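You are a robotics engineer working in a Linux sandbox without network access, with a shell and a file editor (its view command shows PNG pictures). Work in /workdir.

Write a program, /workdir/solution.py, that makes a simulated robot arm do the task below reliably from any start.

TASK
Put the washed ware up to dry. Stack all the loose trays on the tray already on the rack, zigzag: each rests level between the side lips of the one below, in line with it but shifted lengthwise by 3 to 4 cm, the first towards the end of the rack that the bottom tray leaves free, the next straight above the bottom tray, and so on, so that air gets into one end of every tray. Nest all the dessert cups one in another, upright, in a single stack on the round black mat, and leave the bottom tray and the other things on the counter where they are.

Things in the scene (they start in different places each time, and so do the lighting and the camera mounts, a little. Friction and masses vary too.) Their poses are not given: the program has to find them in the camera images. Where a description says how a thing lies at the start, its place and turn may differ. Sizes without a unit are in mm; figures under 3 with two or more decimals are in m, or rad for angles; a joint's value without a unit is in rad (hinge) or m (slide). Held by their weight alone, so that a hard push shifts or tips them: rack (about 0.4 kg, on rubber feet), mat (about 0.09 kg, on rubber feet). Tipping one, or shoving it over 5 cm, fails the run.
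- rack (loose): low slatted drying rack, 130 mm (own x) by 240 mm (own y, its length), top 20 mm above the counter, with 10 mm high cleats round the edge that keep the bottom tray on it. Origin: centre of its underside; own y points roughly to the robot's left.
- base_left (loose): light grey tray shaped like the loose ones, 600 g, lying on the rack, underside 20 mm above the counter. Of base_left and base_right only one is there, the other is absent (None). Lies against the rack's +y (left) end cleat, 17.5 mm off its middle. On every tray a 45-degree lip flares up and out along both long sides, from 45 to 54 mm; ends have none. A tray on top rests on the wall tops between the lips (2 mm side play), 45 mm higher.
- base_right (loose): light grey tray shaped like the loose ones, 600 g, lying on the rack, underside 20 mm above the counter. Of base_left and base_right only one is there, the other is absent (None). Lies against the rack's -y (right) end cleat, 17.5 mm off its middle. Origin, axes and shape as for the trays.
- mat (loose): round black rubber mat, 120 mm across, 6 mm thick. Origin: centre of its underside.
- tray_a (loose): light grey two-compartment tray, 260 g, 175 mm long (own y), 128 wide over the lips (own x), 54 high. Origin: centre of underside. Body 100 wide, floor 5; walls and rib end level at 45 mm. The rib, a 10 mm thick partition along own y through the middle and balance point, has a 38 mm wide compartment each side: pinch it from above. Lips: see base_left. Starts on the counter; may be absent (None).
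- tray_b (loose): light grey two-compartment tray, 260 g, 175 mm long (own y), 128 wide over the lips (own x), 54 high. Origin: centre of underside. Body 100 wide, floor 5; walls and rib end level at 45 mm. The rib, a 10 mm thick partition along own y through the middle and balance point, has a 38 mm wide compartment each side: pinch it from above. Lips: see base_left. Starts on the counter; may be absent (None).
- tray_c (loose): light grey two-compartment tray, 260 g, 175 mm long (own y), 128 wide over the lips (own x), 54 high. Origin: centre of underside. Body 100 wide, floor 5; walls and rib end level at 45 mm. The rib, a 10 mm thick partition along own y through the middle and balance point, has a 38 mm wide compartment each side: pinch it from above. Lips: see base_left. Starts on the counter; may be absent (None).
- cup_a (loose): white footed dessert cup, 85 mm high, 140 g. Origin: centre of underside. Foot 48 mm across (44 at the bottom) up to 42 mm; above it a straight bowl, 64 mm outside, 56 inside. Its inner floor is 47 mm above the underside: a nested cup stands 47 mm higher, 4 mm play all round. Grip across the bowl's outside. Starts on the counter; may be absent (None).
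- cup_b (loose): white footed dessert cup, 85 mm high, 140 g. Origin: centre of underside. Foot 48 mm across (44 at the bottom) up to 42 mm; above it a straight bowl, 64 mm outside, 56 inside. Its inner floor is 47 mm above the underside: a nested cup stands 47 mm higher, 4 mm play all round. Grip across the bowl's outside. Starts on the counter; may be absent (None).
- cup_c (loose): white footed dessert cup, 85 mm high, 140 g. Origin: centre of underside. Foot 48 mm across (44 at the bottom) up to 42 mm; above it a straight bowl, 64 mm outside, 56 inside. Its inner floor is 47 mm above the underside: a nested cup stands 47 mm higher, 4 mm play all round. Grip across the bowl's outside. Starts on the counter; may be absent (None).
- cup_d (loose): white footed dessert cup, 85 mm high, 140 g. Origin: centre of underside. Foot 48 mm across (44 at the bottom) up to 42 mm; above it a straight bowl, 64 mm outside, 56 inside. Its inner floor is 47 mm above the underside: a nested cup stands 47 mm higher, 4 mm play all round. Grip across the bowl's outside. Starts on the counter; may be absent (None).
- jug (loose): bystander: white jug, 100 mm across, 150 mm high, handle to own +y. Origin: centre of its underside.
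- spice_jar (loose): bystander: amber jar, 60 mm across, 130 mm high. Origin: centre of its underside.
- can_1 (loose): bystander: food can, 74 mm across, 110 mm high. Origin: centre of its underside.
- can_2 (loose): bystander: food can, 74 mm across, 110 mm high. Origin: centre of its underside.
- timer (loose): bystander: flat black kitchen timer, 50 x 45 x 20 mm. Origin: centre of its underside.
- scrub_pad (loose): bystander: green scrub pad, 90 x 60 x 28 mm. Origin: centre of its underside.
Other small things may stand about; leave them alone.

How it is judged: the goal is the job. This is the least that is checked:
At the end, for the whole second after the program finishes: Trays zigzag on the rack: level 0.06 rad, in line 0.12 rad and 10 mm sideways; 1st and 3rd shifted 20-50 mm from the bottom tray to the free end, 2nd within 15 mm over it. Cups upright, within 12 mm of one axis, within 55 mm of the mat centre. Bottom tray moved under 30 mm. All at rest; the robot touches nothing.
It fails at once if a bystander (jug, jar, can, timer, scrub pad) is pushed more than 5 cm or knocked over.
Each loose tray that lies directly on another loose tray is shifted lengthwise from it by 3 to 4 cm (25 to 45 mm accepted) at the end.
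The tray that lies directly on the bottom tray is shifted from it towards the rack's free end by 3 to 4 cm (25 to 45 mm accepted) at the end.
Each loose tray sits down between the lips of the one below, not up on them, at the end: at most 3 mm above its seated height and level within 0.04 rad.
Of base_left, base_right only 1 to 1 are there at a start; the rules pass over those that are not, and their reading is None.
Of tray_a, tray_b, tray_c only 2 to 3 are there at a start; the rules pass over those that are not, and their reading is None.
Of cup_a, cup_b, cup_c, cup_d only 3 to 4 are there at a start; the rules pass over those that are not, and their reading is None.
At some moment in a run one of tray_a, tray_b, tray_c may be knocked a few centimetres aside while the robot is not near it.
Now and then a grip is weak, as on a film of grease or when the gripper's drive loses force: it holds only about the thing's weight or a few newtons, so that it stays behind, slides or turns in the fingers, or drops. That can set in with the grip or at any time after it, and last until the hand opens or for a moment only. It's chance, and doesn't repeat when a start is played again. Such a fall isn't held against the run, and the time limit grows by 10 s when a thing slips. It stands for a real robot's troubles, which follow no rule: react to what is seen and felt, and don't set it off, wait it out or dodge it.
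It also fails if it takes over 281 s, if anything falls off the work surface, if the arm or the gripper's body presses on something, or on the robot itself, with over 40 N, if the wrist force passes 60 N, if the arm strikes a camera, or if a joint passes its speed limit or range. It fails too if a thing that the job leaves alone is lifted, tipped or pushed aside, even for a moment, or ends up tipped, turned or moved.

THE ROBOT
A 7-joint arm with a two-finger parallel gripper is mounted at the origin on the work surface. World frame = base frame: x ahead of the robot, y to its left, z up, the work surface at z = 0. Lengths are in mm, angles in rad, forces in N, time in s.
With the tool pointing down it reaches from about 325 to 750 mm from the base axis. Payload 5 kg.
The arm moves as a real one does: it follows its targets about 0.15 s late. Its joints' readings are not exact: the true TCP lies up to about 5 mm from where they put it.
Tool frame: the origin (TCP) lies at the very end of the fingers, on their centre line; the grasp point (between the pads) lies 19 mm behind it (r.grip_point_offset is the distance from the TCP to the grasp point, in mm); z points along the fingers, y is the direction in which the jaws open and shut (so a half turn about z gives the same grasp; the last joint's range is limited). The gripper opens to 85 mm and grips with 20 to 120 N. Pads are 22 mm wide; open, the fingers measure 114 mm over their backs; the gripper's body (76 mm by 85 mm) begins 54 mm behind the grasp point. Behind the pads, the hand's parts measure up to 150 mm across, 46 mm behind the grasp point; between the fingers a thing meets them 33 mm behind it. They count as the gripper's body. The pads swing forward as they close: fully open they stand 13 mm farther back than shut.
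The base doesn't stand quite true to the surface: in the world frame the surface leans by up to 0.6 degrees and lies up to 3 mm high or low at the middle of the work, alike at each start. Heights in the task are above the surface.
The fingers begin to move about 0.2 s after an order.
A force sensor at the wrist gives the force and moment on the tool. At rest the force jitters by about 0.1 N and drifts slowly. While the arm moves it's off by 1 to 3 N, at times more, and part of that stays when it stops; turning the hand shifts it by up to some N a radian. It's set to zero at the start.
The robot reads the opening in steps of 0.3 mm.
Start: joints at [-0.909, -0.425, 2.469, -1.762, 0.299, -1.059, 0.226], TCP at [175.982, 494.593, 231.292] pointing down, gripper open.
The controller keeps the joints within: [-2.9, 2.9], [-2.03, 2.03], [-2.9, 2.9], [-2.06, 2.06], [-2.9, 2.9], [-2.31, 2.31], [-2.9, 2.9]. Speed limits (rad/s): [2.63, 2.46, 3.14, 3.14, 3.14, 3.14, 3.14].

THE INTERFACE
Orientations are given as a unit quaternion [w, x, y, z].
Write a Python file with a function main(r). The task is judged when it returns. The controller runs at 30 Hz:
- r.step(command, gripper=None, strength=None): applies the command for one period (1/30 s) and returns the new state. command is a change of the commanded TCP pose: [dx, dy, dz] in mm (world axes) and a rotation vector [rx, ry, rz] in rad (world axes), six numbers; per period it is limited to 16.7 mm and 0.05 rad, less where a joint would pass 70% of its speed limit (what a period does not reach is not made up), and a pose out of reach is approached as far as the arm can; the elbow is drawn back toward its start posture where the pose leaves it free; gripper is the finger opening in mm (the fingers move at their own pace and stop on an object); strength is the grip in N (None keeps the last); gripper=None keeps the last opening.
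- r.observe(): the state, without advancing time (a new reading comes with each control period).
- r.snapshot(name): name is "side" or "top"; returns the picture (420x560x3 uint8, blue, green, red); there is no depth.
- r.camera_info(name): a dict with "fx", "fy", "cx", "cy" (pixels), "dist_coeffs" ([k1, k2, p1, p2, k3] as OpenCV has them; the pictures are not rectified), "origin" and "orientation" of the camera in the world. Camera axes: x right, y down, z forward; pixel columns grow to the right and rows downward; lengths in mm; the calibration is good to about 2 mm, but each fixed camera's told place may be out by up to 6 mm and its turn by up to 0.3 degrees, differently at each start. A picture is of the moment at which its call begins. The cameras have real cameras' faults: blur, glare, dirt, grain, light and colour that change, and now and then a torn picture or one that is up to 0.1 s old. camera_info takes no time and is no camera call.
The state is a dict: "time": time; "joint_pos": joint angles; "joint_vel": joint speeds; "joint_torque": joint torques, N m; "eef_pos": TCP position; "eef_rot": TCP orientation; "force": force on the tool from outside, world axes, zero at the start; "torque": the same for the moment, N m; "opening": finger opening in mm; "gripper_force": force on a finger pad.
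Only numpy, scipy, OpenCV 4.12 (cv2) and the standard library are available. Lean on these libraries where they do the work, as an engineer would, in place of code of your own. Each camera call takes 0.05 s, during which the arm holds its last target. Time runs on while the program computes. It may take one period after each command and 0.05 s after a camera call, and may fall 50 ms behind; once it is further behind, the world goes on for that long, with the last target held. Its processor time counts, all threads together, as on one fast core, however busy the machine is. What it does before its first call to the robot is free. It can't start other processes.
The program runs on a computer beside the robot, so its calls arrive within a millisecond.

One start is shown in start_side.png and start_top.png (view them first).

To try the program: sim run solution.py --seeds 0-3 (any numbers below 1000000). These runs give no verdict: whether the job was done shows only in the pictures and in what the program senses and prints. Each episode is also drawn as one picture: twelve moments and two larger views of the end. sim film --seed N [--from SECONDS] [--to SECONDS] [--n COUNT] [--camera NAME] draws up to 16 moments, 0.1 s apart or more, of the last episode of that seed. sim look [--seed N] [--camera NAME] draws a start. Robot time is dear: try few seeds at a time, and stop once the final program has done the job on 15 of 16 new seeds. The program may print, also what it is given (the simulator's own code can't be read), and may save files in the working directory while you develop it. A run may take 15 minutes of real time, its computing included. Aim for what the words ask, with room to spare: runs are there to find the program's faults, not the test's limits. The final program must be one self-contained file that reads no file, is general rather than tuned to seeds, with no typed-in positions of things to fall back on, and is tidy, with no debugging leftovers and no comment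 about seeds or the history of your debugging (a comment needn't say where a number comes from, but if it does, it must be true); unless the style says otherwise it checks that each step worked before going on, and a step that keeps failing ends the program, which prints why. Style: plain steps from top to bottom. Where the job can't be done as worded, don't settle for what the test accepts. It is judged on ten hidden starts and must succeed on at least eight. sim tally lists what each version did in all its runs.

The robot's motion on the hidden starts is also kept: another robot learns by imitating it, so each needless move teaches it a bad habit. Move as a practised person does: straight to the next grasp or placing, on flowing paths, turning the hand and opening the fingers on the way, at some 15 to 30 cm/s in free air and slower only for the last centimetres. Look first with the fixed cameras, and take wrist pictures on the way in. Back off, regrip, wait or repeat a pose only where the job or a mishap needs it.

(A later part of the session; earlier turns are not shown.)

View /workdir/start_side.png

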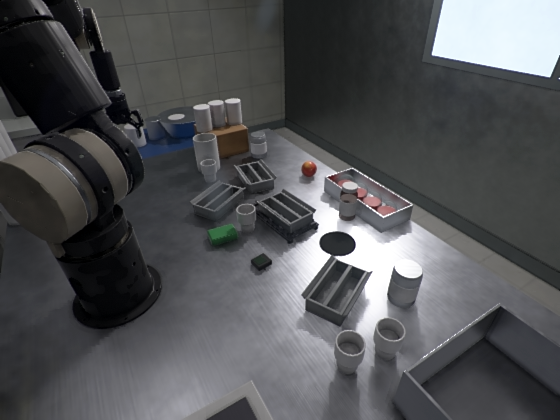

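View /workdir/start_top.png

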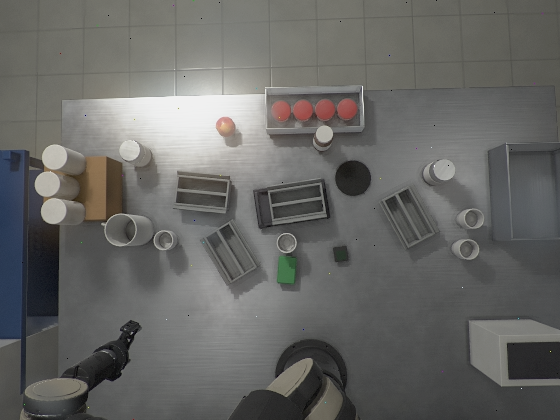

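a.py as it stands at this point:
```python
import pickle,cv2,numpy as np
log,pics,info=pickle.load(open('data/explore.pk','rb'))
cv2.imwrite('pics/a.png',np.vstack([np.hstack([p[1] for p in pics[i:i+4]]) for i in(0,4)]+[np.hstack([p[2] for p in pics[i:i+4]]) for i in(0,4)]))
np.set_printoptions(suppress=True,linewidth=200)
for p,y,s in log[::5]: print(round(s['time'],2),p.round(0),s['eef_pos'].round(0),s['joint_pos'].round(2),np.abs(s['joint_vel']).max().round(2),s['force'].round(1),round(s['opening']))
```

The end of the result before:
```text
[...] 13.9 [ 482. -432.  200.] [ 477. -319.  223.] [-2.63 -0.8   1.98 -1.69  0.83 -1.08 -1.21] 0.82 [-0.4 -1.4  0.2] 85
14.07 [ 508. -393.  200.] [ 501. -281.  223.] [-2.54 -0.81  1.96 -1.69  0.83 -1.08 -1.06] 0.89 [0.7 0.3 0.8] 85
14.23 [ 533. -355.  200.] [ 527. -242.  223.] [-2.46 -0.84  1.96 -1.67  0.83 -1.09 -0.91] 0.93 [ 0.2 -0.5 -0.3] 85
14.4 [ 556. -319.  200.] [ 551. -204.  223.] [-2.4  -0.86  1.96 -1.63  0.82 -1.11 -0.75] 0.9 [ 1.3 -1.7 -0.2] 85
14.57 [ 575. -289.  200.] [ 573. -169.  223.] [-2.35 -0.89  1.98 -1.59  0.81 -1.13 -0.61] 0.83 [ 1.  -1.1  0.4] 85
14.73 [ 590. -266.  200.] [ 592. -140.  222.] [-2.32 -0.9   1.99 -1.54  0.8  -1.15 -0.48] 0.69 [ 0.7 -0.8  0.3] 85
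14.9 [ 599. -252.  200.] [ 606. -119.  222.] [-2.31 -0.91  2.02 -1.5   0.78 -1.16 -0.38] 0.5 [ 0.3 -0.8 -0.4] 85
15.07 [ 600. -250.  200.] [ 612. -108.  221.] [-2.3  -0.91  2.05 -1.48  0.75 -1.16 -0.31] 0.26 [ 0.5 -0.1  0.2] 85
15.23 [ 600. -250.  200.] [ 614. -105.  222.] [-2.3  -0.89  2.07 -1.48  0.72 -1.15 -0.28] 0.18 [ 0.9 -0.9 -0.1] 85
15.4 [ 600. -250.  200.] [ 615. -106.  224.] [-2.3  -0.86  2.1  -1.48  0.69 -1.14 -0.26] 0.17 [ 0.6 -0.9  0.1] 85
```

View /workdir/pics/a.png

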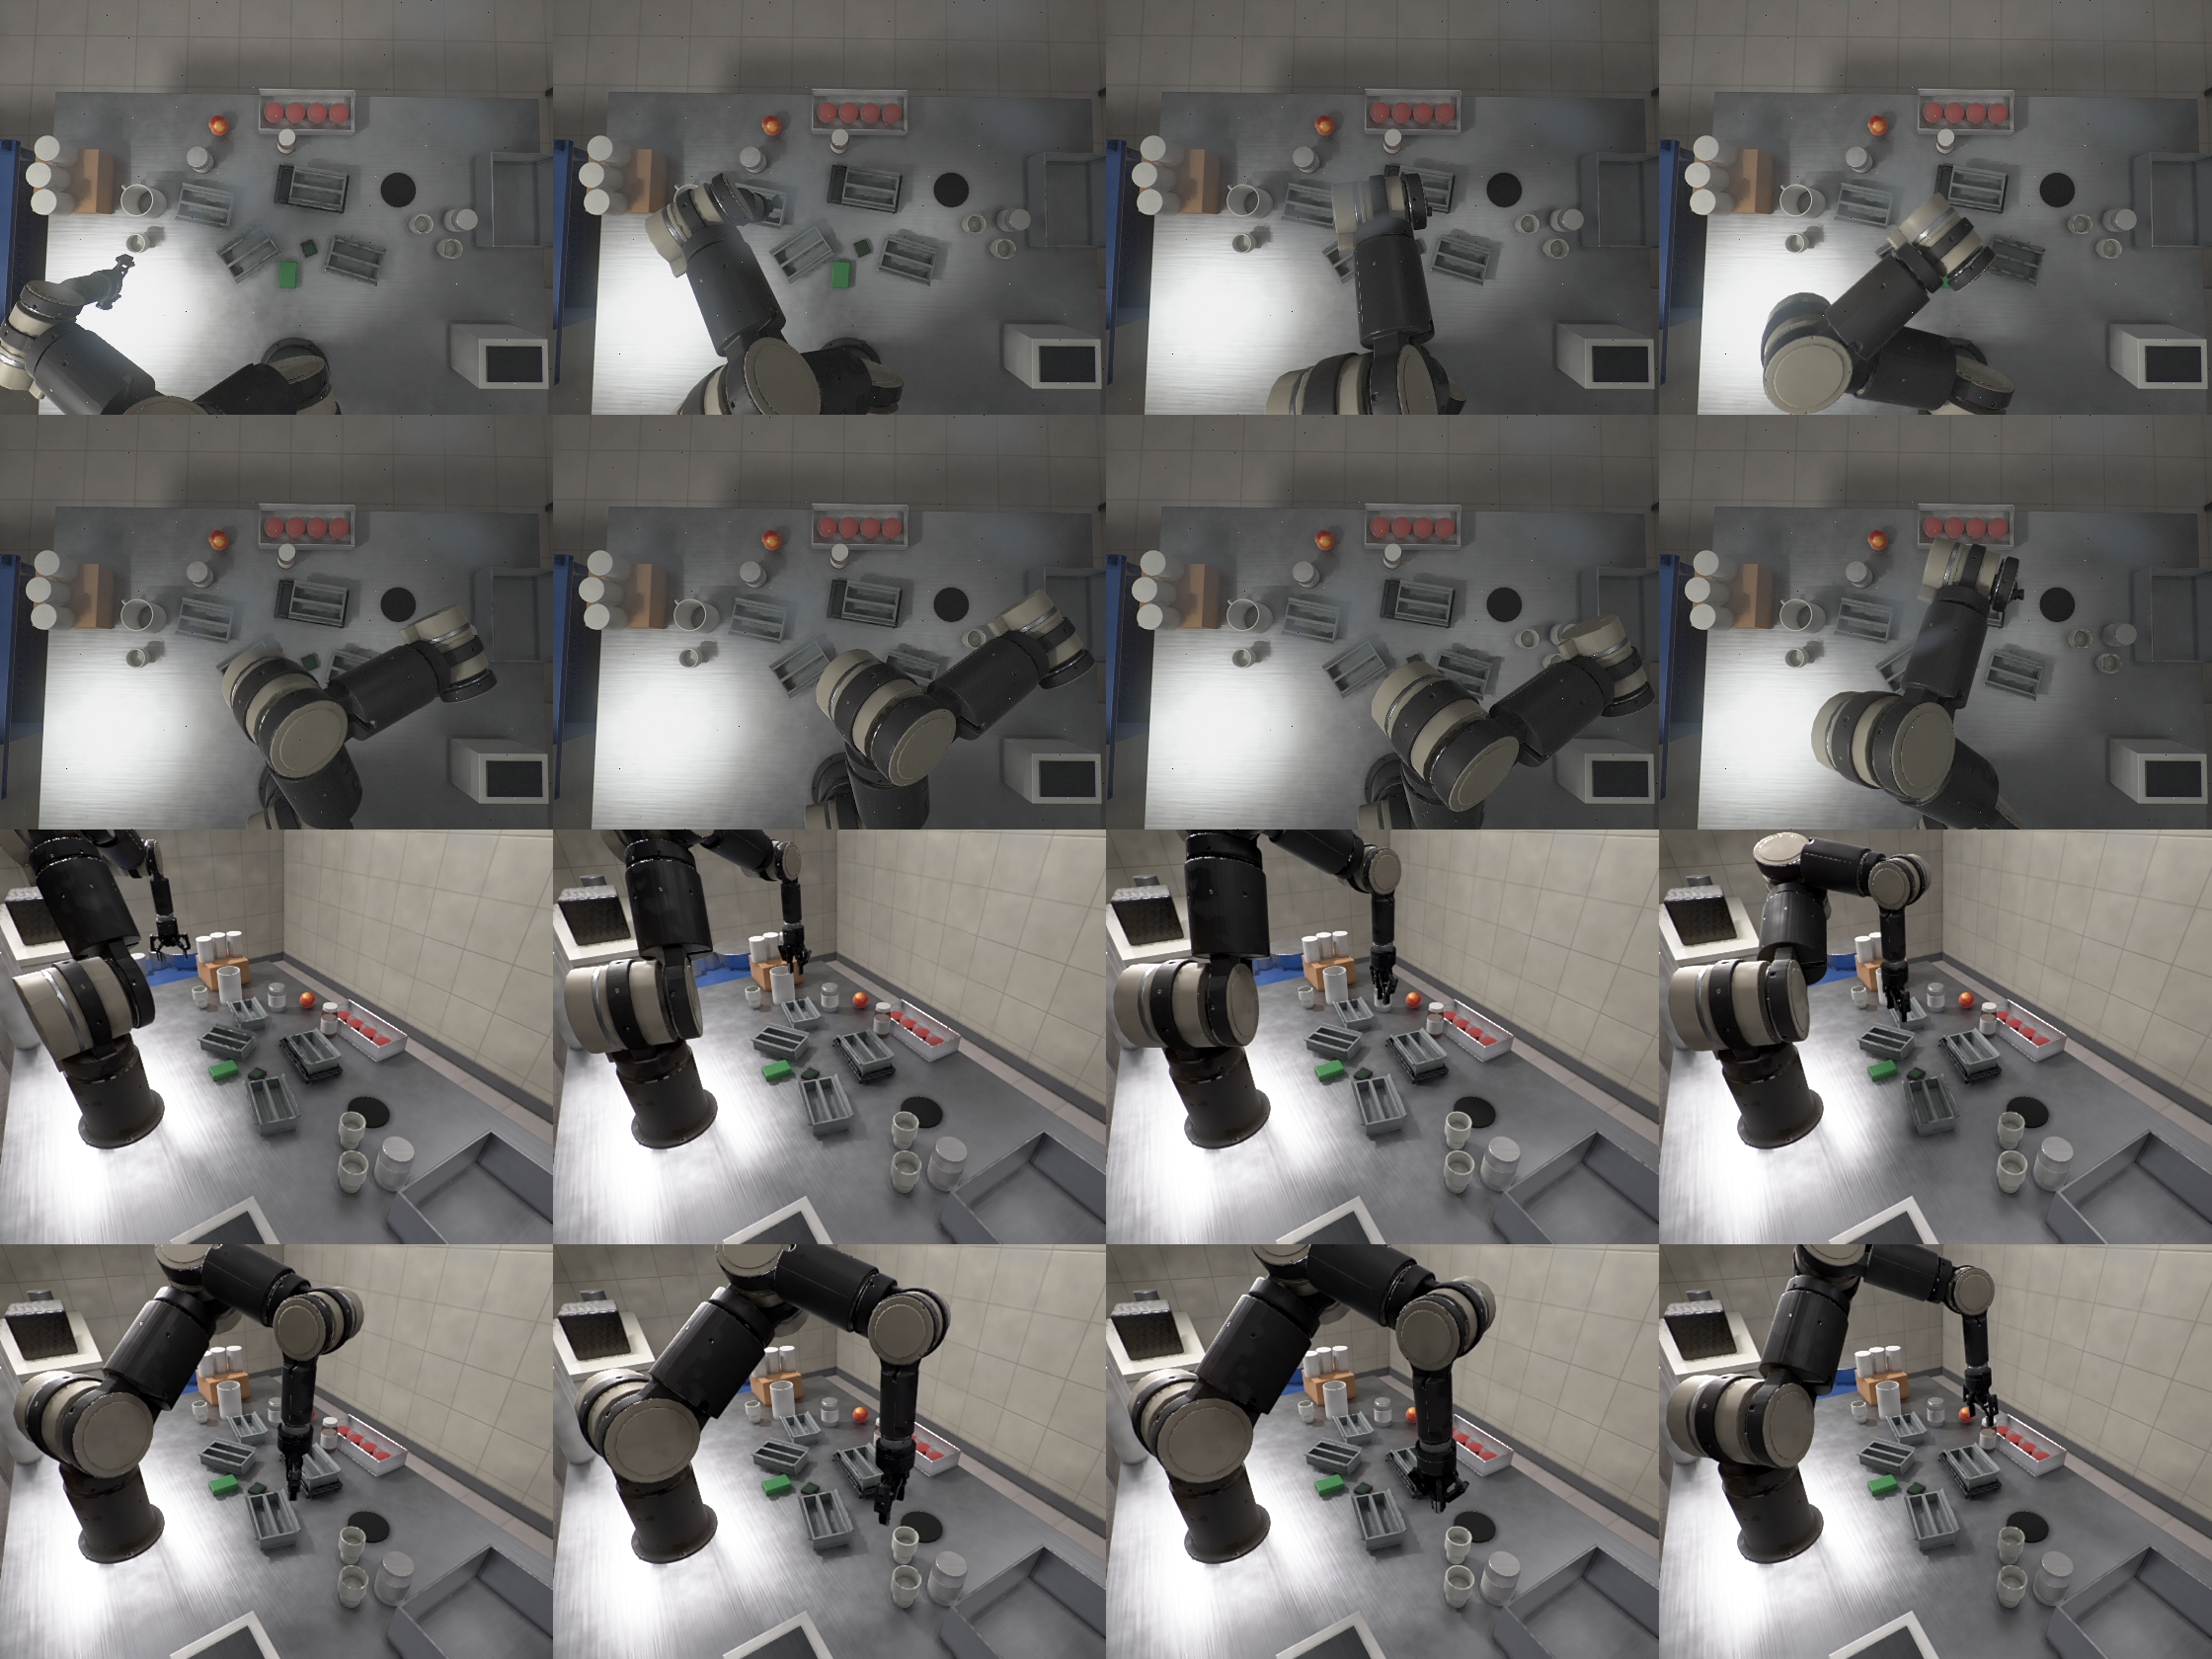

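```bash
cd /workdir; cat > fk.py <<'E'
import pickle,numpy as np
from scipy.spatial.transform import Rotation as R
from scipy.optimize import least_squares
import itertools
np.set_printoptions(suppress=True,linewidth=200,precision=4)
log,pics,info=pickle.load(open('data/explore.pk','rb'))
Q=np.array([s['joint_pos'] for _,_,s in log]);P=np.array([s['eef_pos'] for _,_,s in log]);RR=R.from_quat([s['eef_rot'] for _,_,s in log],scalar_first=True)
def fk(Q,sg,off):
    Rm=R.identity(len(Q));p=np.zeros((len(Q),3))
    for i in range(7):
        Rm=Rm*R.from_rotvec(np.outer(Q[:,i]*sg[i],[0,0,1] if i%2==0 else [0,1,0]))
        p=p+Rm.apply(off[i])
    return p,Rm
best=[]
for sg in itertools.product([1,-1],repeat=7):
    _,Rm=fk(Q,sg,np.zeros((7,3)))
    d=Rm.inv()*RR
    best.append(((d*d[0].inv()).magnitude().max(),sg,d[0].as_rotvec()))
best.sort(key=lambda x:x[0])
for e,sg,rv in best[:3]:
    def f(x):
        off=np.zeros((7,3));off[[0,2,4,6],2]=x
        return (fk(Q,sg,off)[0]-P).ravel()
    o=least_squares(f,[400,400,400,400]);print(e,sg,rv,o.x,np.abs(o.fun).max())
E
python3 fk.py
```

```text
1.0068164587161897e-15 (1, 1, 1, -1, 1, -1, 1) [-0.     -0.     -3.1414] [755.3351 221.3443 491.3751 515.3908] 183.02826900027193
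0.25462557710363687 (1, -1, 1, 1, 1, 1, 1) [-0.0014  0.0001 -3.1414] [-303.1498 -215.7771 -494.4597 -499.9204] 184.16155813364767
0.8580080891678424 (1, 1, 1, 1, -1, -1, -1) [ 2.9578 -0.1479 -0.5166] [ -64.9692   91.0346 -565.8937  355.0503] 243.3849810181648
```

```bash
cd /workdir; cat >> fk.py <<'E'
sg=best[0][1]
A=np.stack([fk(Q,sg,np.eye(21)[k].reshape(7,3))[0].ravel() for k in range(21)],1)
keep=[0,1,2,6,8,9,12,14,15,18,19,20,7,13]
for keep in (list(range(21)),[2,6,8,9,14,20],[2,6,8,9,14,15,20]):
    x=np.zeros(21); x[keep]=np.linalg.lstsq(A[:,keep],P.ravel(),rcond=1e-9)[0];print(x.reshape(7,3),np.abs(A@x-P.ravel()).max())
E
python3 fk.py
```

```text
1.0068164587161897e-15 (1, 1, 1, -1, 1, -1, 1) [-0.     -0.     -3.1414] [755.3351 221.3443 491.3751 515.3908] 183.02826900027193
0.25462557710363687 (1, -1, 1, 1, 1, 1, 1) [-0.0014  0.0001 -3.1414] [-303.1498 -215.7771 -494.4597 -499.9204] 184.16155813364767
0.8580080891678424 (1, 1, 1, 1, -1, -1, -1) [ 2.9578 -0.1479 -0.5166] [ -64.9692   91.0346 -565.8937  355.0503] 243.3849810181648
[[  0.     55.25  362.65 ]
 [  0.     55.25  210.59 ]
 [  0.    -47.835 210.59 ]
 [ -0.    -47.835 170.115]
 [  0.    -34.6   170.115]
 [ -0.    -34.6   186.455]
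 [ -0.      0.    186.455]] 1.2505552149377763e-12
[[  0.       0.     527.9887]
 [  0.       0.       0.    ]
 [204.6613   0.     424.59  ]
 [243.2347   0.       0.    ]
 [  0.       0.     330.806 ]
 [  0.       0.       0.    ]
 [  0.       0.     264.1791]] 181.2501720467181
[[   0.        0.      433.2052]
 [   0.        0.        0.    ]
 [ 258.2084    0.      409.362 ]
 [ 253.6512    0.        0.    ]
 [   0.        0.     -102.6656]
 [-361.0777    0.        0.    ]
 [   0.        0.      303.3636]] 173.97470119732583
```

```bash
cd /workdir; cat > kin.py <<'E'
import numpy as np
from scipy.spatial.transform import Rotation as R
OFF=np.array([[0,110.5,362.65],[0,0,0],[0,-95.67,421.18],[0,0,0],[0,-69.2,340.23],[0,0,0],[0,0,372.91]])
AX=np.array([[0,0,1],[0,1,0],[0,0,1],[0,-1,0],[0,0,1],[0,-1,0],[0,0,1.]])
LIM=np.array([2.9,2.03,2.9,2.06,2.9,2.31,2.9]);VL=np.array([2.63,2.46,3.14,3.14,3.14,3.14,3.14])
Q0=np.array([-0.909,-0.425,2.469,-1.762,0.299,-1.059,0.226])
RZ=np.diag([-1.,-1,1])
def fk(q):
    M=np.eye(3);p=np.zeros(3);ps=[];ax=[]
    Rs=R.from_rotvec(AX*q[:,None]).as_matrix()
    for i in range(7):
        ps.append(p);ax.append(M@AX[i]);M=M@Rs[i];p=p+M@OFF[i]
    ax=np.array(ax);J=np.vstack([np.cross(ax,p-np.array(ps)).T/1000,ax.T])
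    return p,M@RZ,J
E
cat > a.py <<'E'
import pickle
from kin import *
np.set_printoptions(suppress=True,linewidth=200,precision=3)
log,pics,info=pickle.load(open('data/explore.pk','rb'))
for p,y,s in log[::4]:
    q=s['joint_pos'];P,M,J=fk(q)
    n=np.linalg.svd(J)[2][-1]; n*=np.sign(n[2])
    print(round(s['time'],2),P.round(0),q.round(2),'n',n.round(2),'pull %.3f nv %.3f'%(n@(Q0-q),n@s['joint_vel']),'tilt',M[:2,2].round(3))
E
python3 a.py
```

```text
0.03 [176. 494. 231.] [-0.91 -0.42  2.47 -1.76  0.3  -1.06  0.23] n [-0.34  0.24  0.66 -0.01 -0.42  0.03  0.47] pull -0.000 nv 0.001 tilt [-0. -0.]
0.17 [177. 495. 231.] [-0.91 -0.43  2.47 -1.76  0.3  -1.06  0.22] n [-0.34  0.24  0.66 -0.01 -0.42  0.03  0.47] pull 0.001 nv -0.015 tilt [-0.     0.001]
0.3 [190. 495. 232.] [-0.95 -0.43  2.48 -1.74  0.3  -1.06  0.19] n [-0.34  0.24  0.66 -0.01 -0.42  0.03  0.46] pull 0.002 nv 0.005 tilt [-0.002  0.004]
0.43 [221. 492. 233.] [-1.04 -0.46  2.49 -1.7   0.31 -1.08  0.13] n [-0.33  0.24  0.66 -0.01 -0.43  0.03  0.46] pull 0.001 nv 0.015 tilt [-0.002  0.004]
0.57 [260. 488. 232.] [-1.14 -0.5   2.51 -1.65  0.32 -1.1   0.07] n [-0.32  0.24  0.66 -0.01 -0.44  0.04  0.45] pull -0.001 nv 0.017 tilt [-0.     0.003]
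0.7 [298. 483. 231.] [-1.24 -0.54  2.53 -1.59  0.33 -1.12  0.01] n [-0.32  0.23  0.66 -0.01 -0.46  0.04  0.45] pull -0.001 nv 0.012 tilt [ 0.001 -0.   ]
0.83 [325. 478. 229.] [-1.31 -0.57  2.54 -1.54  0.34 -1.14 -0.03] n [-0.31  0.23  0.66 -0.01 -0.47  0.04  0.44] pull -0.000 nv 0.011 tilt [ 0.002 -0.004]
0.97 [333. 476. 228.] [-1.34 -0.58  2.55 -1.53  0.34 -1.14 -0.05] n [-0.31  0.23  0.66 -0.01 -0.47  0.05  0.44] pull 0.000 nv -0.016 tilt [ 0.002 -0.006]
1.1 [329. 480. 230.] [-1.33 -0.58  2.55 -1.52  0.34 -1.14 -0.05] n [-0.31  0.23  0.66 -0.   -0.47  0.05  0.44] pull -0.000 nv -0.003 tilt [0. 0.]
1.33 [328. 482. 231.] [-1.33 -0.58  2.55 -1.52  0.34 -1.14 -0.05] n [-0.31  0.23  0.66 -0.   -0.47  0.05  0.44] pull -0.002 nv 0.001 tilt [-0.001  0.003]
1.47 [329. 481. 231.] [-1.33 -0.58  2.55 -1.52  0.34 -1.14 -0.05] n [-0.31  0.23  0.66 -0.   -0.47  0.05  0.44] pull -0.002 nv 0.017 tilt [-0.001  0.001]
1.6 [335. 473. 229.] [-1.34 -0.58  2.54 -1.53  0.34 -1.14 -0.04] n [-0.31  0.23  0.66 -0.01 -0.47  0.05  0.44] pull -0.001 nv -0.001 tilt [-0.001 -0.003]
1.73 [348. 458. 229.] [-1.36 -0.57  2.53 -1.55  0.35 -1.13 -0.04] n [-0.3   0.24  0.66 -0.01 -0.47  0.05  0.45] pull 0.003 nv 0.013 tilt [ 0.    -0.002]
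1.87 [366. 437. 231.] [-1.38 -0.56  2.51 -1.58  0.35 -1.12 -0.02] n [-0.3   0.24  0.65 -0.01 -0.46  0.05  0.45] pull 0.005 nv 0.024 tilt [-0.     0.001]
2.0 [387. 412. 231.] [-1.42 -0.55  2.49 -1.6   0.36 -1.12 -0.01] n [-0.29  0.25  0.65 -0.02 -0.46  0.06  0.46] pull 0.009 nv 0.027 tilt [-0.     0.002]
2.13 [410. 384. 231.] [-1.47 -0.54  2.47 -1.61  0.37 -1.11  0.  ] n [-0.29  0.26  0.64 -0.02 -0.47  0.06  0.46] pull 0.012 nv 0.035 tilt [-0.     0.002]
2.27 [434. 355. 231.] [-1.53 -0.55  2.45 -1.62  0.38 -1.11  0.01] n [-0.28  0.27  0.64 -0.03 -0.47  0.07  0.47] pull 0.015 nv 0.049 tilt [0.    0.003]
2.4 [458. 326. 231.] [-1.59 -0.56  2.44 -1.61  0.39 -1.12  0.02] n [-0.27  0.28  0.63 -0.03 -0.47  0.07  0.47] pull 0.016 nv 0.055 tilt [0.    0.003]
2.53 [480. 299. 231.] [-1.66 -0.57  2.44 -1.6   0.4  -1.12  0.03] n [-0.26  0.28  0.63 -0.03 -0.48  0.08  0.47] pull 0.016 nv 0.061 tilt [0.001 0.002]
2.67 [498. 276. 230.] [-1.72 -0.58  2.43 -1.58  0.41 -1.13  0.04] n [-0.25  0.28  0.63 -0.03 -0.49  0.08  0.47] pull 0.013 nv 0.068 tilt [0.001 0.001]
2.8 [513. 258. 230.] [-1.76 -0.6   2.43 -1.56  0.41 -1.14  0.05] n [-0.25  0.28  0.63 -0.03 -0.49  0.09  0.46] pull 0.008 nv 0.063 tilt [ 0.001 -0.   ]
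2.93 [520. 249. 230.] [-1.79 -0.61  2.44 -1.55  0.42 -1.14  0.06] n [-0.25  0.28  0.63 -0.03 -0.49  0.09  0.46] pull -0.002 nv 0.070 tilt [ 0.001 -0.001]
3.07 [520. 250. 230.] [-1.8  -0.6   2.44 -1.55  0.41 -1.14  0.06] n [-0.25  0.28  0.63 -0.03 -0.49  0.08  0.46] pull -0.015 nv 0.071 tilt [-0.001  0.   ]
3.2 [519. 251. 230.] [-1.8  -0.6   2.45 -1.55  0.41 -1.14  0.07] n [-0.26  0.27  0.63 -0.03 -0.49  0.08  0.46] pull -0.029 nv 0.063 tilt [-0.001  0.001]
3.43 [519. 251. 230.] [-1.8  -0.6   2.46 -1.55  0.4  -1.14  0.07] n [-0.26  0.27  0.64 -0.03 -0.49  0.08  0.46] pull -0.047 nv 0.026 tilt [-0.001  0.001]
3.57 [520. 248. 230.] [-1.8  -0.6   2.46 -1.55  0.4  -1.14  0.08] n [-0.26  0.27  0.64 -0.03 -0.49  0.08  0.46] pull -0.053 nv 0.056 tilt [ 0. -0.]
3.7 [519. 235. 229.] [-1.81 -0.58  2.45 -1.57  0.4  -1.13  0.08] n [-0.26  0.27  0.63 -0.03 -0.48  0.08  0.46] pull -0.062 nv 0.055 tilt [-0.002 -0.003]
3.83 [520. 211. 230.] [-1.82 -0.56  2.44 -1.61  0.39 -1.12  0.09] n [-0.26  0.28  0.63 -0.03 -0.48  0.08  0.47] pull -0.067 nv 0.061 tilt [-0.    -0.001]
3.97 [520. 180. 231.] [-1.84 -0.53  2.42 -1.66  0.39 -1.1   0.11] n [-0.26  0.29  0.63 -0.03 -0.47  0.08  0.48] pull -0.072 nv 0.066 tilt [0.001 0.002]
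4.1 [520. 145. 231.] [-1.87 -0.51  2.39 -1.7   0.39 -1.09  0.11] n [-0.26  0.3   0.62 -0.04 -0.47  0.08  0.49] pull -0.074 nv 0.063 tilt [0.001 0.004]
4.23 [520. 108. 231.] [-1.9  -0.49  2.37 -1.73  0.38 -1.07  0.12] n [-0.25  0.3   0.61 -0.04 -0.47  0.08  0.5 ] pull -0.074 nv 0.065 tilt [0.001 0.003]
4.37 [520.  72. 231.] [-1.95 -0.48  2.35 -1.76  0.38 -1.07  0.13] n [-0.24  0.31  0.6  -0.05 -0.47  0.08  0.5 ] pull -0.075 nv 0.068 tilt [0.001 0.002]
4.5 [520.  40. 231.] [-2.   -0.47  2.34 -1.77  0.38 -1.06  0.13] n [-0.24  0.32  0.6  -0.05 -0.47  0.08  0.51] pull -0.078 nv 0.070 tilt [0.001 0.002]
4.63 [520.  15. 231.] [-2.04 -0.47  2.34 -1.78  0.38 -1.06  0.13] n [-0.23  0.32  0.6  -0.05 -0.47  0.08  0.51] pull -0.085 nv 0.068 tilt [0.001 0.001]
4.77 [520.   1. 230.] [-2.06 -0.47  2.34 -1.78  0.38 -1.06  0.13] n [-0.23  0.32  0.6  -0.05 -0.47  0.08  0.51] pull -0.093 nv 0.056 tilt [ 0.001 -0.   ]
4.9 [520.  -0. 230.] [-2.07 -0.47  2.34 -1.78  0.38 -1.06  0.14] n [-0.24  0.32  0.6  -0.05 -0.47  0.08  0.51] pull -0.104 nv 0.061 tilt [-0.    -0.001]
5.03 [520.   1. 230.] [-2.07 -0.46  2.35 -1.78  0.37 -1.06  0.14] n [-0.24  0.31  0.6  -0.05 -0.46  0.07  0.51] pull -0.118 nv 0.057 tilt [-0. -0.]
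5.27 [520.   1. 230.] [-2.07 -0.46  2.35 -1.78  0.37 -1.06  0.15] n [-0.25  0.31  0.61 -0.05 -0.46  0.07  0.51] pull -0.136 nv 0.025 tilt [0.    0.001]
5.4 [516.  -2. 228.] [-2.06 -0.45  2.35 -1.8   0.36 -1.05  0.15] n [-0.25  0.31  0.6  -0.05 -0.46  0.07  0.51] pull -0.142 nv 0.055 tilt [-0.002 -0.004]
5.53 [499.  -6. 224.] [-2.01 -0.41  2.32 -1.87  0.34 -1.02  0.17] n [-0.23  0.32  0.59 -0.06 -0.46  0.06  0.53] pull -0.134 nv 0.030 tilt [-0.005 -0.011]
5.67 [470.  -6. 221.] [-1.89 -0.34  2.23 -1.98  0.31 -0.98  0.2 ] n [-0.17  0.37  0.53 -0.08 -0.47  0.05  0.57] pull -0.076 nv -0.595 tilt [-0.003 -0.007]
5.8 [442.  12. 219.] [-1.75 -0.33  2.04 -2.05  0.44 -0.97  0.05] n [ 0.07  0.46  0.3  -0.12 -0.54  0.12  0.61] pull 0.285 nv -2.638 tilt [-0.007  0.06 ]
5.93 [419.  11. 217.] [-1.73 -0.52  1.86 -2.06  0.66 -1.04 -0.22] n [ 0.19  0.5   0.21 -0.12 -0.51  0.24  0.58] pull 0.736 nv -3.543 tilt [-0.019  0.057]
6.07 [398.  -2. 211.] [-1.78 -0.8   1.71 -2.06  0.88 -1.17 -0.48] n [ 0.21  0.52  0.26 -0.1  -0.44  0.38  0.52] pull 1.215 nv -3.494 tilt [-0.037 -0.002]
6.2 [383.  -8. 208.] [-1.86 -1.04  1.57 -2.06  1.05 -1.35 -0.69] n [ 0.25  0.53  0.31 -0.09 -0.36  0.49  0.44] pull 1.630 nv -2.765 tilt [-0.043 -0.023]
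6.33 [380. -20. 204.] [-1.91 -1.18  1.5  -2.06  1.12 -1.44 -0.78] n [ 0.26  0.52  0.34 -0.08 -0.32  0.53  0.39] pull 1.826 nv -0.599 tilt [-0.043 -0.06 ]
6.47 [380. -11. 205.] [-1.92 -1.17  1.49 -2.06  1.13 -1.46 -0.8 ] n [ 0.26  0.52  0.34 -0.08 -0.32  0.53  0.39] pull 1.836 nv 0.154 tilt [-0.04  -0.029]
6.7 [382.  -0. 211.] [-1.91 -1.12  1.49 -2.06  1.13 -1.46 -0.81] n [ 0.27  0.53  0.32 -0.08 -0.32  0.53  0.39] pull 1.811 nv -0.061 tilt [-0.022  0.021]
6.83 [381.  -4. 208.] [-1.91 -1.14  1.49 -2.06  1.13 -1.46 -0.81] n [ 0.27  0.53  0.33 -0.08 -0.32  0.53  0.39] pull 1.826 nv -0.117 tilt [-0.029 -0.   ]
6.97 [381. -15. 206.] [-1.93 -1.16  1.49 -2.06  1.13 -1.46 -0.81] n [ 0.27  0.53  0.34 -0.08 -0.32  0.53  0.39] pull 1.837 nv -0.018 tilt [-0.033 -0.012]
7.1 [380. -34. 206.] [-1.98 -1.14  1.5  -2.06  1.13 -1.45 -0.82] n [ 0.26  0.53  0.33 -0.08 -0.32  0.53  0.39] pull 1.838 nv 0.023 tilt [-0.034 -0.009]
7.23 [378. -59. 206.] [-2.05 -1.13  1.51 -2.06  1.12 -1.43 -0.83] n [ 0.26  0.53  0.33 -0.08 -0.33  0.53  0.4 ] pull 1.837 nv 0.014 tilt [-0.034 -0.001]
7.37 [375. -91. 206.] [-2.13 -1.11  1.53 -2.05  1.11 -1.42 -0.83] n [ 0.25  0.53  0.33 -0.08 -0.33  0.52  0.4 ] pull 1.838 nv -0.003 tilt [-0.036  0.004]
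7.5 [ 375. -126.  206.] [-2.22 -1.1   1.55 -2.03  1.1  -1.41 -0.83] n [ 0.24  0.53  0.34 -0.08 -0.35  0.51  0.4 ] pull 1.838 nv -0.002 tilt [-0.036  0.005]
7.63 [ 375. -163.  206.] [-2.32 -1.09  1.58 -1.99  1.1  -1.39 -0.83] n [ 0.22  0.53  0.35 -0.08 -0.36  0.5   0.4 ] pull 1.833 nv 0.001 tilt [-0.036  0.008]
7.77 [ 375. -200.  206.] [-2.42 -1.08  1.61 -1.95  1.09 -1.39 -0.81] n [ 0.21  0.52  0.36 -0.09 -0.38  0.49  0.4 ] pull 1.824 nv 0.001 tilt [-0.035  0.011]
7.9 [ 374. -235.  206.] [-2.51 -1.07  1.64 -1.9   1.08 -1.38 -0.79] n [ 0.19  0.52  0.38 -0.09 -0.4   0.48  0.39] pull 1.807 nv 0.077 tilt [-0.035  0.012]
8.03 [ 373. -265.  205.] [-2.59 -1.07  1.67 -1.85  1.07 -1.38 -0.75] n [ 0.17  0.51  0.4  -0.09 -0.42  0.47  0.39] pull 1.772 nv 0.229 tilt [-0.037  0.012]
8.17 [ 372. -288.  205.] [-2.65 -1.05  1.71 -1.81  1.05 -1.36 -0.72] n [ 0.15  0.5   0.41 -0.09 -0.43  0.46  0.39] pull 1.716 nv 0.360 tilt [-0.038  0.013]
8.3 [ 373. -303.  205.] [-2.68 -1.03  1.74 -1.79  1.03 -1.34 -0.68] n [ 0.13  0.5   0.42 -0.09 -0.45  0.44  0.4 ] pull 1.649 nv 0.439 tilt [-0.036  0.014]
8.43 [ 376. -306.  206.] [-2.68 -1.    1.77 -1.78  1.   -1.32 -0.65] n [ 0.12  0.49  0.42 -0.09 -0.46  0.42  0.41] pull 1.580 nv 0.444 tilt [-0.033  0.013]
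8.57 [ 380. -305.  207.] [-2.67 -0.97  1.79 -1.78  0.97 -1.29 -0.63] n [ 0.11  0.49  0.42 -0.09 -0.46  0.41  0.42] pull 1.518 nv 0.408 tilt [-0.03   0.012]
8.8 [ 380. -305.  207.] [-2.66 -0.93  1.83 -1.79  0.94 -1.26 -0.6 ] n [ 0.1   0.49  0.42 -0.09 -0.47  0.39  0.44] pull 1.427 nv 0.170 tilt [-0.029  0.013]
8.93 [ 380. -307.  207.] [-2.66 -0.92  1.84 -1.79  0.92 -1.25 -0.58] n [ 0.1   0.49  0.42 -0.1  -0.48  0.38  0.44] pull 1.400 nv 0.257 tilt [-0.031  0.01 ]
9.07 [ 383. -315.  206.] [-2.69 -0.91  1.87 -1.76  0.9  -1.24 -0.55] n [ 0.08  0.48  0.43 -0.1  -0.48  0.37  0.45] pull 1.335 nv 0.381 tilt [-0.035  0.01 ]
9.2 [ 389. -335.  207.] [-2.74 -0.9   1.91 -1.71  0.88 -1.24 -0.49] n [ 0.05  0.47  0.45 -0.09 -0.5   0.35  0.44] pull 1.243 nv 0.410 tilt [-0.031  0.012]
9.33 [ 395. -364.  207.] [-2.83 -0.9   1.97 -1.63  0.86 -1.25 -0.42] n [ 0.02  0.45  0.48 -0.09 -0.51  0.33  0.43] pull 1.133 nv 0.399 tilt [-0.027  0.014]
9.47 [ 396. -391.  207.] [-2.9  -0.91  2.   -1.57  0.84 -1.25 -0.34] n [ 0.    0.43  0.5  -0.09 -0.52  0.31  0.43] pull 1.047 nv 0.332 tilt [-0.028  0.006]
9.6 [ 403. -399.  209.] [-2.9  -0.91  2.01 -1.55  0.82 -1.24 -0.26] n [-0.    0.42  0.5  -0.09 -0.53  0.3   0.43] pull 0.999 nv 0.368 tilt [-0.028 -0.019]
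9.73 [ 407. -409.  213.] [-2.9  -0.91  2.01 -1.54  0.81 -1.22 -0.18] n [-0.    0.42  0.5  -0.09 -0.54  0.3   0.43] pull 0.949 nv 0.367 tilt [-0.025 -0.044]
9.87 [ 410. -418.  215.] [-2.9  -0.91  2.01 -1.53  0.79 -1.21 -0.1 ] n [-0.    0.42  0.5  -0.1  -0.55  0.29  0.43] pull 0.904 nv 0.321 tilt [-0.024 -0.068]
10.0 [ 413. -425.  217.] [-2.9  -0.91  2.01 -1.53  0.78 -1.2  -0.04] n [-0.    0.41  0.5  -0.1  -0.55  0.28  0.43] pull 0.866 nv 0.249 tilt [-0.024 -0.088]
10.13 [ 415. -430.  219.] [-2.9  -0.91  2.01 -1.52  0.77 -1.19  0.01] n [-0.    0.41  0.5  -0.1  -0.56  0.28  0.43] pull 0.839 nv 0.152 tilt [-0.026 -0.102]
10.27 [ 416. -433.  219.] [-2.9  -0.91  2.01 -1.52  0.76 -1.18  0.03] n [-0.    0.41  0.5  -0.1  -0.56  0.28  0.43] pull 0.824 nv 0.109 tilt [-0.027 -0.11 ]
10.4 [ 416. -433.  219.] [-2.9  -0.91  2.02 -1.52  0.76 -1.18  0.04] n [-0.    0.41  0.5  -0.1  -0.56  0.27  0.43] pull 0.811 nv 0.035 tilt [-0.027 -0.111]
10.53 [ 416. -433.  220.] [-2.9  -0.91  2.02 -1.52  0.76 -1.18  0.04] n [-0.    0.41  0.5  -0.1  -0.56  0.27  0.43] pull 0.808 nv 0.006 tilt [-0.025 -0.111]
10.77 [ 416. -433.  220.] [-2.9  -0.91  2.02 -1.52  0.76 -1.18  0.04] n [-0.    0.41  0.5  -0.1  -0.56  0.27  0.43] pull 0.808 nv 0.003 tilt [-0.025 -0.111]
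10.9 [ 416. -434.  220.] [-2.9  -0.91  2.02 -1.52  0.75 -1.17  0.03] n [-0.    0.41  0.5  -0.1  -0.56  0.27  0.43] pull 0.809 nv -0.016 tilt [-0.025 -0.114]
11.03 [ 416. -434.  219.] [-2.9  -0.9   2.03 -1.53  0.74 -1.16 -0.02] n [-0.01  0.4   0.5  -0.1  -0.56  0.27  0.44] pull 0.800 nv -0.002 tilt [-0.021 -0.115]
11.17 [ 416. -434.  219.] [-2.89 -0.87  2.05 -1.54  0.73 -1.14 -0.09] n [-0.02  0.4   0.5  -0.1  -0.56  0.26  0.45] pull 0.786 nv -0.007 tilt [-0.011 -0.116]
11.3 [ 416. -433.  220.] [-2.89 -0.85  2.07 -1.56  0.71 -1.12 -0.19] n [-0.03  0.4   0.5  -0.1  -0.56  0.25  0.46] pull 0.767 nv -0.037 tilt [ 0.003 -0.115]
11.43 [ 417. -432.  220.] [-2.89 -0.82  2.09 -1.58  0.69 -1.09 -0.32] n [-0.04  0.39  0.5  -0.1  -0.56  0.24  0.46] pull 0.765 nv -0.295 tilt [ 0.021 -0.111]
11.57 [ 419. -431.  221.] [-2.89 -0.8   2.09 -1.59  0.71 -1.08 -0.48] n [-0.04  0.39  0.49 -0.1  -0.56  0.25  0.46] pull 0.838 nv -0.924 tilt [ 0.043 -0.104]
11.7 [ 418. -431.  223.] [-2.9  -0.83  2.04 -1.59  0.77 -1.1  -0.7 ] n [-0.01  0.4   0.49 -0.1  -0.56  0.28  0.45] pull 1.046 nv -1.254 tilt [ 0.063 -0.098]
11.83 [ 415. -433.  219.] [-2.9  -0.85  2.02 -1.59  0.81 -1.11 -0.89] n [-0.    0.41  0.48 -0.1  -0.56  0.3   0.44] pull 1.190 nv -0.714 tilt [ 0.061 -0.1  ]
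11.97 [ 416. -428.  218.] [-2.9  -0.84  2.02 -1.6   0.82 -1.11 -1.06] n [-0.    0.41  0.48 -0.09 -0.55  0.31  0.44] pull 1.269 nv -0.539 tilt [ 0.075 -0.087]
12.1 [ 416. -425.  221.] [-2.9  -0.83  2.01 -1.61  0.84 -1.11 -1.21] n [-0.    0.41  0.48 -0.09 -0.55  0.31  0.44] pull 1.336 nv -0.475 tilt [ 0.094 -0.077]
12.23 [ 416. -422.  222.] [-2.9  -0.82  2.01 -1.62  0.84 -1.11 -1.35] n [-0.    0.42  0.48 -0.09 -0.55  0.31  0.44] pull 1.394 nv -0.407 tilt [ 0.105 -0.067]
12.37 [ 416. -419.  222.] [-2.9  -0.81  2.01 -1.62  0.85 -1.11 -1.45] n [-0.    0.42  0.48 -0.09 -0.55  0.32  0.44] pull 1.441 nv -0.306 tilt [ 0.11  -0.059]
12.5 [ 415. -417.  222.] [-2.9  -0.81  2.01 -1.62  0.85 -1.11 -1.53] n [-0.    0.42  0.48 -0.09 -0.54  0.32  0.44] pull 1.472 nv -0.198 tilt [ 0.114 -0.054]
12.63 [ 415. -416.  223.] [-2.9  -0.81  2.01 -1.62  0.86 -1.12 -1.56] n [-0.    0.42  0.48 -0.09 -0.54  0.32  0.43] pull 1.491 nv -0.075 tilt [ 0.116 -0.05 ]
12.77 [ 415. -416.  223.] [-2.9  -0.81  2.01 -1.62  0.86 -1.12 -1.57] n [-0.    0.42  0.48 -0.09 -0.54  0.32  0.43] pull 1.496 nv -0.018 tilt [ 0.116 -0.049]
12.9 [ 414. -416.  222.] [-2.9  -0.81  2.01 -1.62  0.86 -1.12 -1.57] n [-0.    0.42  0.48 -0.09 -0.54  0.32  0.43] pull 1.498 nv -0.007 tilt [ 0.116 -0.049]
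13.13 [ 414. -416.  222.] [-2.9  -0.81  2.01 -1.62  0.86 -1.12 -1.57] n [-0.    0.42  0.48 -0.09 -0.54  0.32  0.43] pull 1.499 nv -0.003 tilt [ 0.116 -0.049]
13.27 [ 414. -414.  222.] [-2.89 -0.81  2.01 -1.63  0.86 -1.12 -1.56] n [-0.    0.42  0.48 -0.09 -0.54  0.32  0.44] pull 1.493 nv 0.139 tilt [ 0.114 -0.049]
13.4 [ 420. -405.  222.] [-2.87 -0.8   2.01 -1.64  0.85 -1.11 -1.52] n [ 0.    0.42  0.47 -0.09 -0.54  0.32  0.44] pull 1.477 nv 0.269 tilt [ 0.112 -0.051]
13.53 [ 432. -388.  222.] [-2.82 -0.79  2.01 -1.66  0.84 -1.1  -1.46] n [ 0.    0.42  0.47 -0.09 -0.54  0.32  0.45] pull 1.451 nv 0.322 tilt [ 0.113 -0.053]
13.67 [ 446. -367.  223.] [-2.76 -0.79  2.   -1.67  0.83 -1.09 -1.38] n [ 0.01  0.42  0.46 -0.1  -0.54  0.32  0.45] pull 1.426 nv 0.321 tilt [ 0.113 -0.056]
13.8 [ 463. -341.  223.] [-2.68 -0.79  1.99 -1.69  0.83 -1.08 -1.28] n [ 0.02  0.43  0.45 -0.1  -0.54  0.32  0.46] pull 1.400 nv 0.322 tilt [ 0.111 -0.06 ]
13.93 [ 482. -312.  223.] [-2.61 -0.8   1.97 -1.69  0.83 -1.08 -1.18] n [ 0.02  0.43  0.45 -0.1  -0.54  0.32  0.46] pull 1.369 nv 0.324 tilt [ 0.108 -0.065]
14.07 [ 501. -281.  223.] [-2.54 -0.81  1.96 -1.69  0.83 -1.08 -1.06] n [ 0.03  0.43  0.44 -0.1  -0.55  0.32  0.46] pull 1.331 nv 0.324 tilt [ 0.104 -0.07 ]
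14.2 [ 522. -250.  223.] [-2.48 -0.83  1.96 -1.67  0.83 -1.09 -0.94] n [ 0.03  0.43  0.45 -0.1  -0.55  0.32  0.45] pull 1.287 nv 0.329 tilt [ 0.1   -0.076]
14.33 [ 541. -219.  223.] [-2.42 -0.85  1.96 -1.65  0.83 -1.1  -0.81] n [ 0.03  0.43  0.45 -0.1  -0.55  0.31  0.45] pull 1.238 nv 0.328 tilt [ 0.096 -0.082]
14.47 [ 560. -190.  223.] [-2.38 -0.87  1.97 -1.61  0.82 -1.12 -0.69] n [ 0.02  0.42  0.46 -0.1  -0.55  0.31  0.44] pull 1.184 nv 0.340 tilt [ 0.092 -0.087]
14.6 [ 577. -163.  223.] [-2.35 -0.89  1.98 -1.58  0.81 -1.13 -0.58] n [ 0.02  0.42  0.48 -0.1  -0.56  0.3   0.43] pull 1.126 nv 0.342 tilt [ 0.088 -0.091]
14.73 [ 592. -140.  222.] [-2.32 -0.9   1.99 -1.54  0.8  -1.15 -0.48] n [ 0.01  0.41  0.49 -0.1  -0.56  0.29  0.43] pull 1.067 nv 0.342 tilt [ 0.084 -0.095]
14.87 [ 603. -122.  222.] [-2.31 -0.91  2.01 -1.51  0.78 -1.16 -0.39] n [-0.    0.4   0.5  -0.1  -0.57  0.28  0.42] pull 1.009 nv 0.338 tilt [ 0.081 -0.097]
15.0 [ 611. -111.  222.] [-2.3  -0.91  2.04 -1.48  0.76 -1.16 -0.33] n [-0.01  0.4   0.51 -0.1  -0.57  0.27  0.42] pull 0.951 nv 0.326 tilt [ 0.079 -0.099]
15.13 [ 613. -106.  221.] [-2.3  -0.9   2.06 -1.48  0.74 -1.15 -0.3 ] n [-0.02  0.39  0.51 -0.1  -0.57  0.26  0.43] pull 0.894 nv 0.338 tilt [ 0.075 -0.1  ]
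15.27 [ 614. -105.  223.] [-2.3  -0.88  2.08 -1.48  0.71 -1.15 -0.28] n [-0.03  0.39  0.51 -0.1  -0.57  0.25  0.43] pull 0.836 nv 0.325 tilt [ 0.079 -0.098]
15.4 [ 615. -106.  224.] [-2.3  -0.86  2.1  -1.48  0.69 -1.14 -0.26] n [-0.04  0.38  0.52 -0.09 -0.57  0.24  0.44] pull 0.781 nv 0.299 tilt [ 0.08  -0.096]
```

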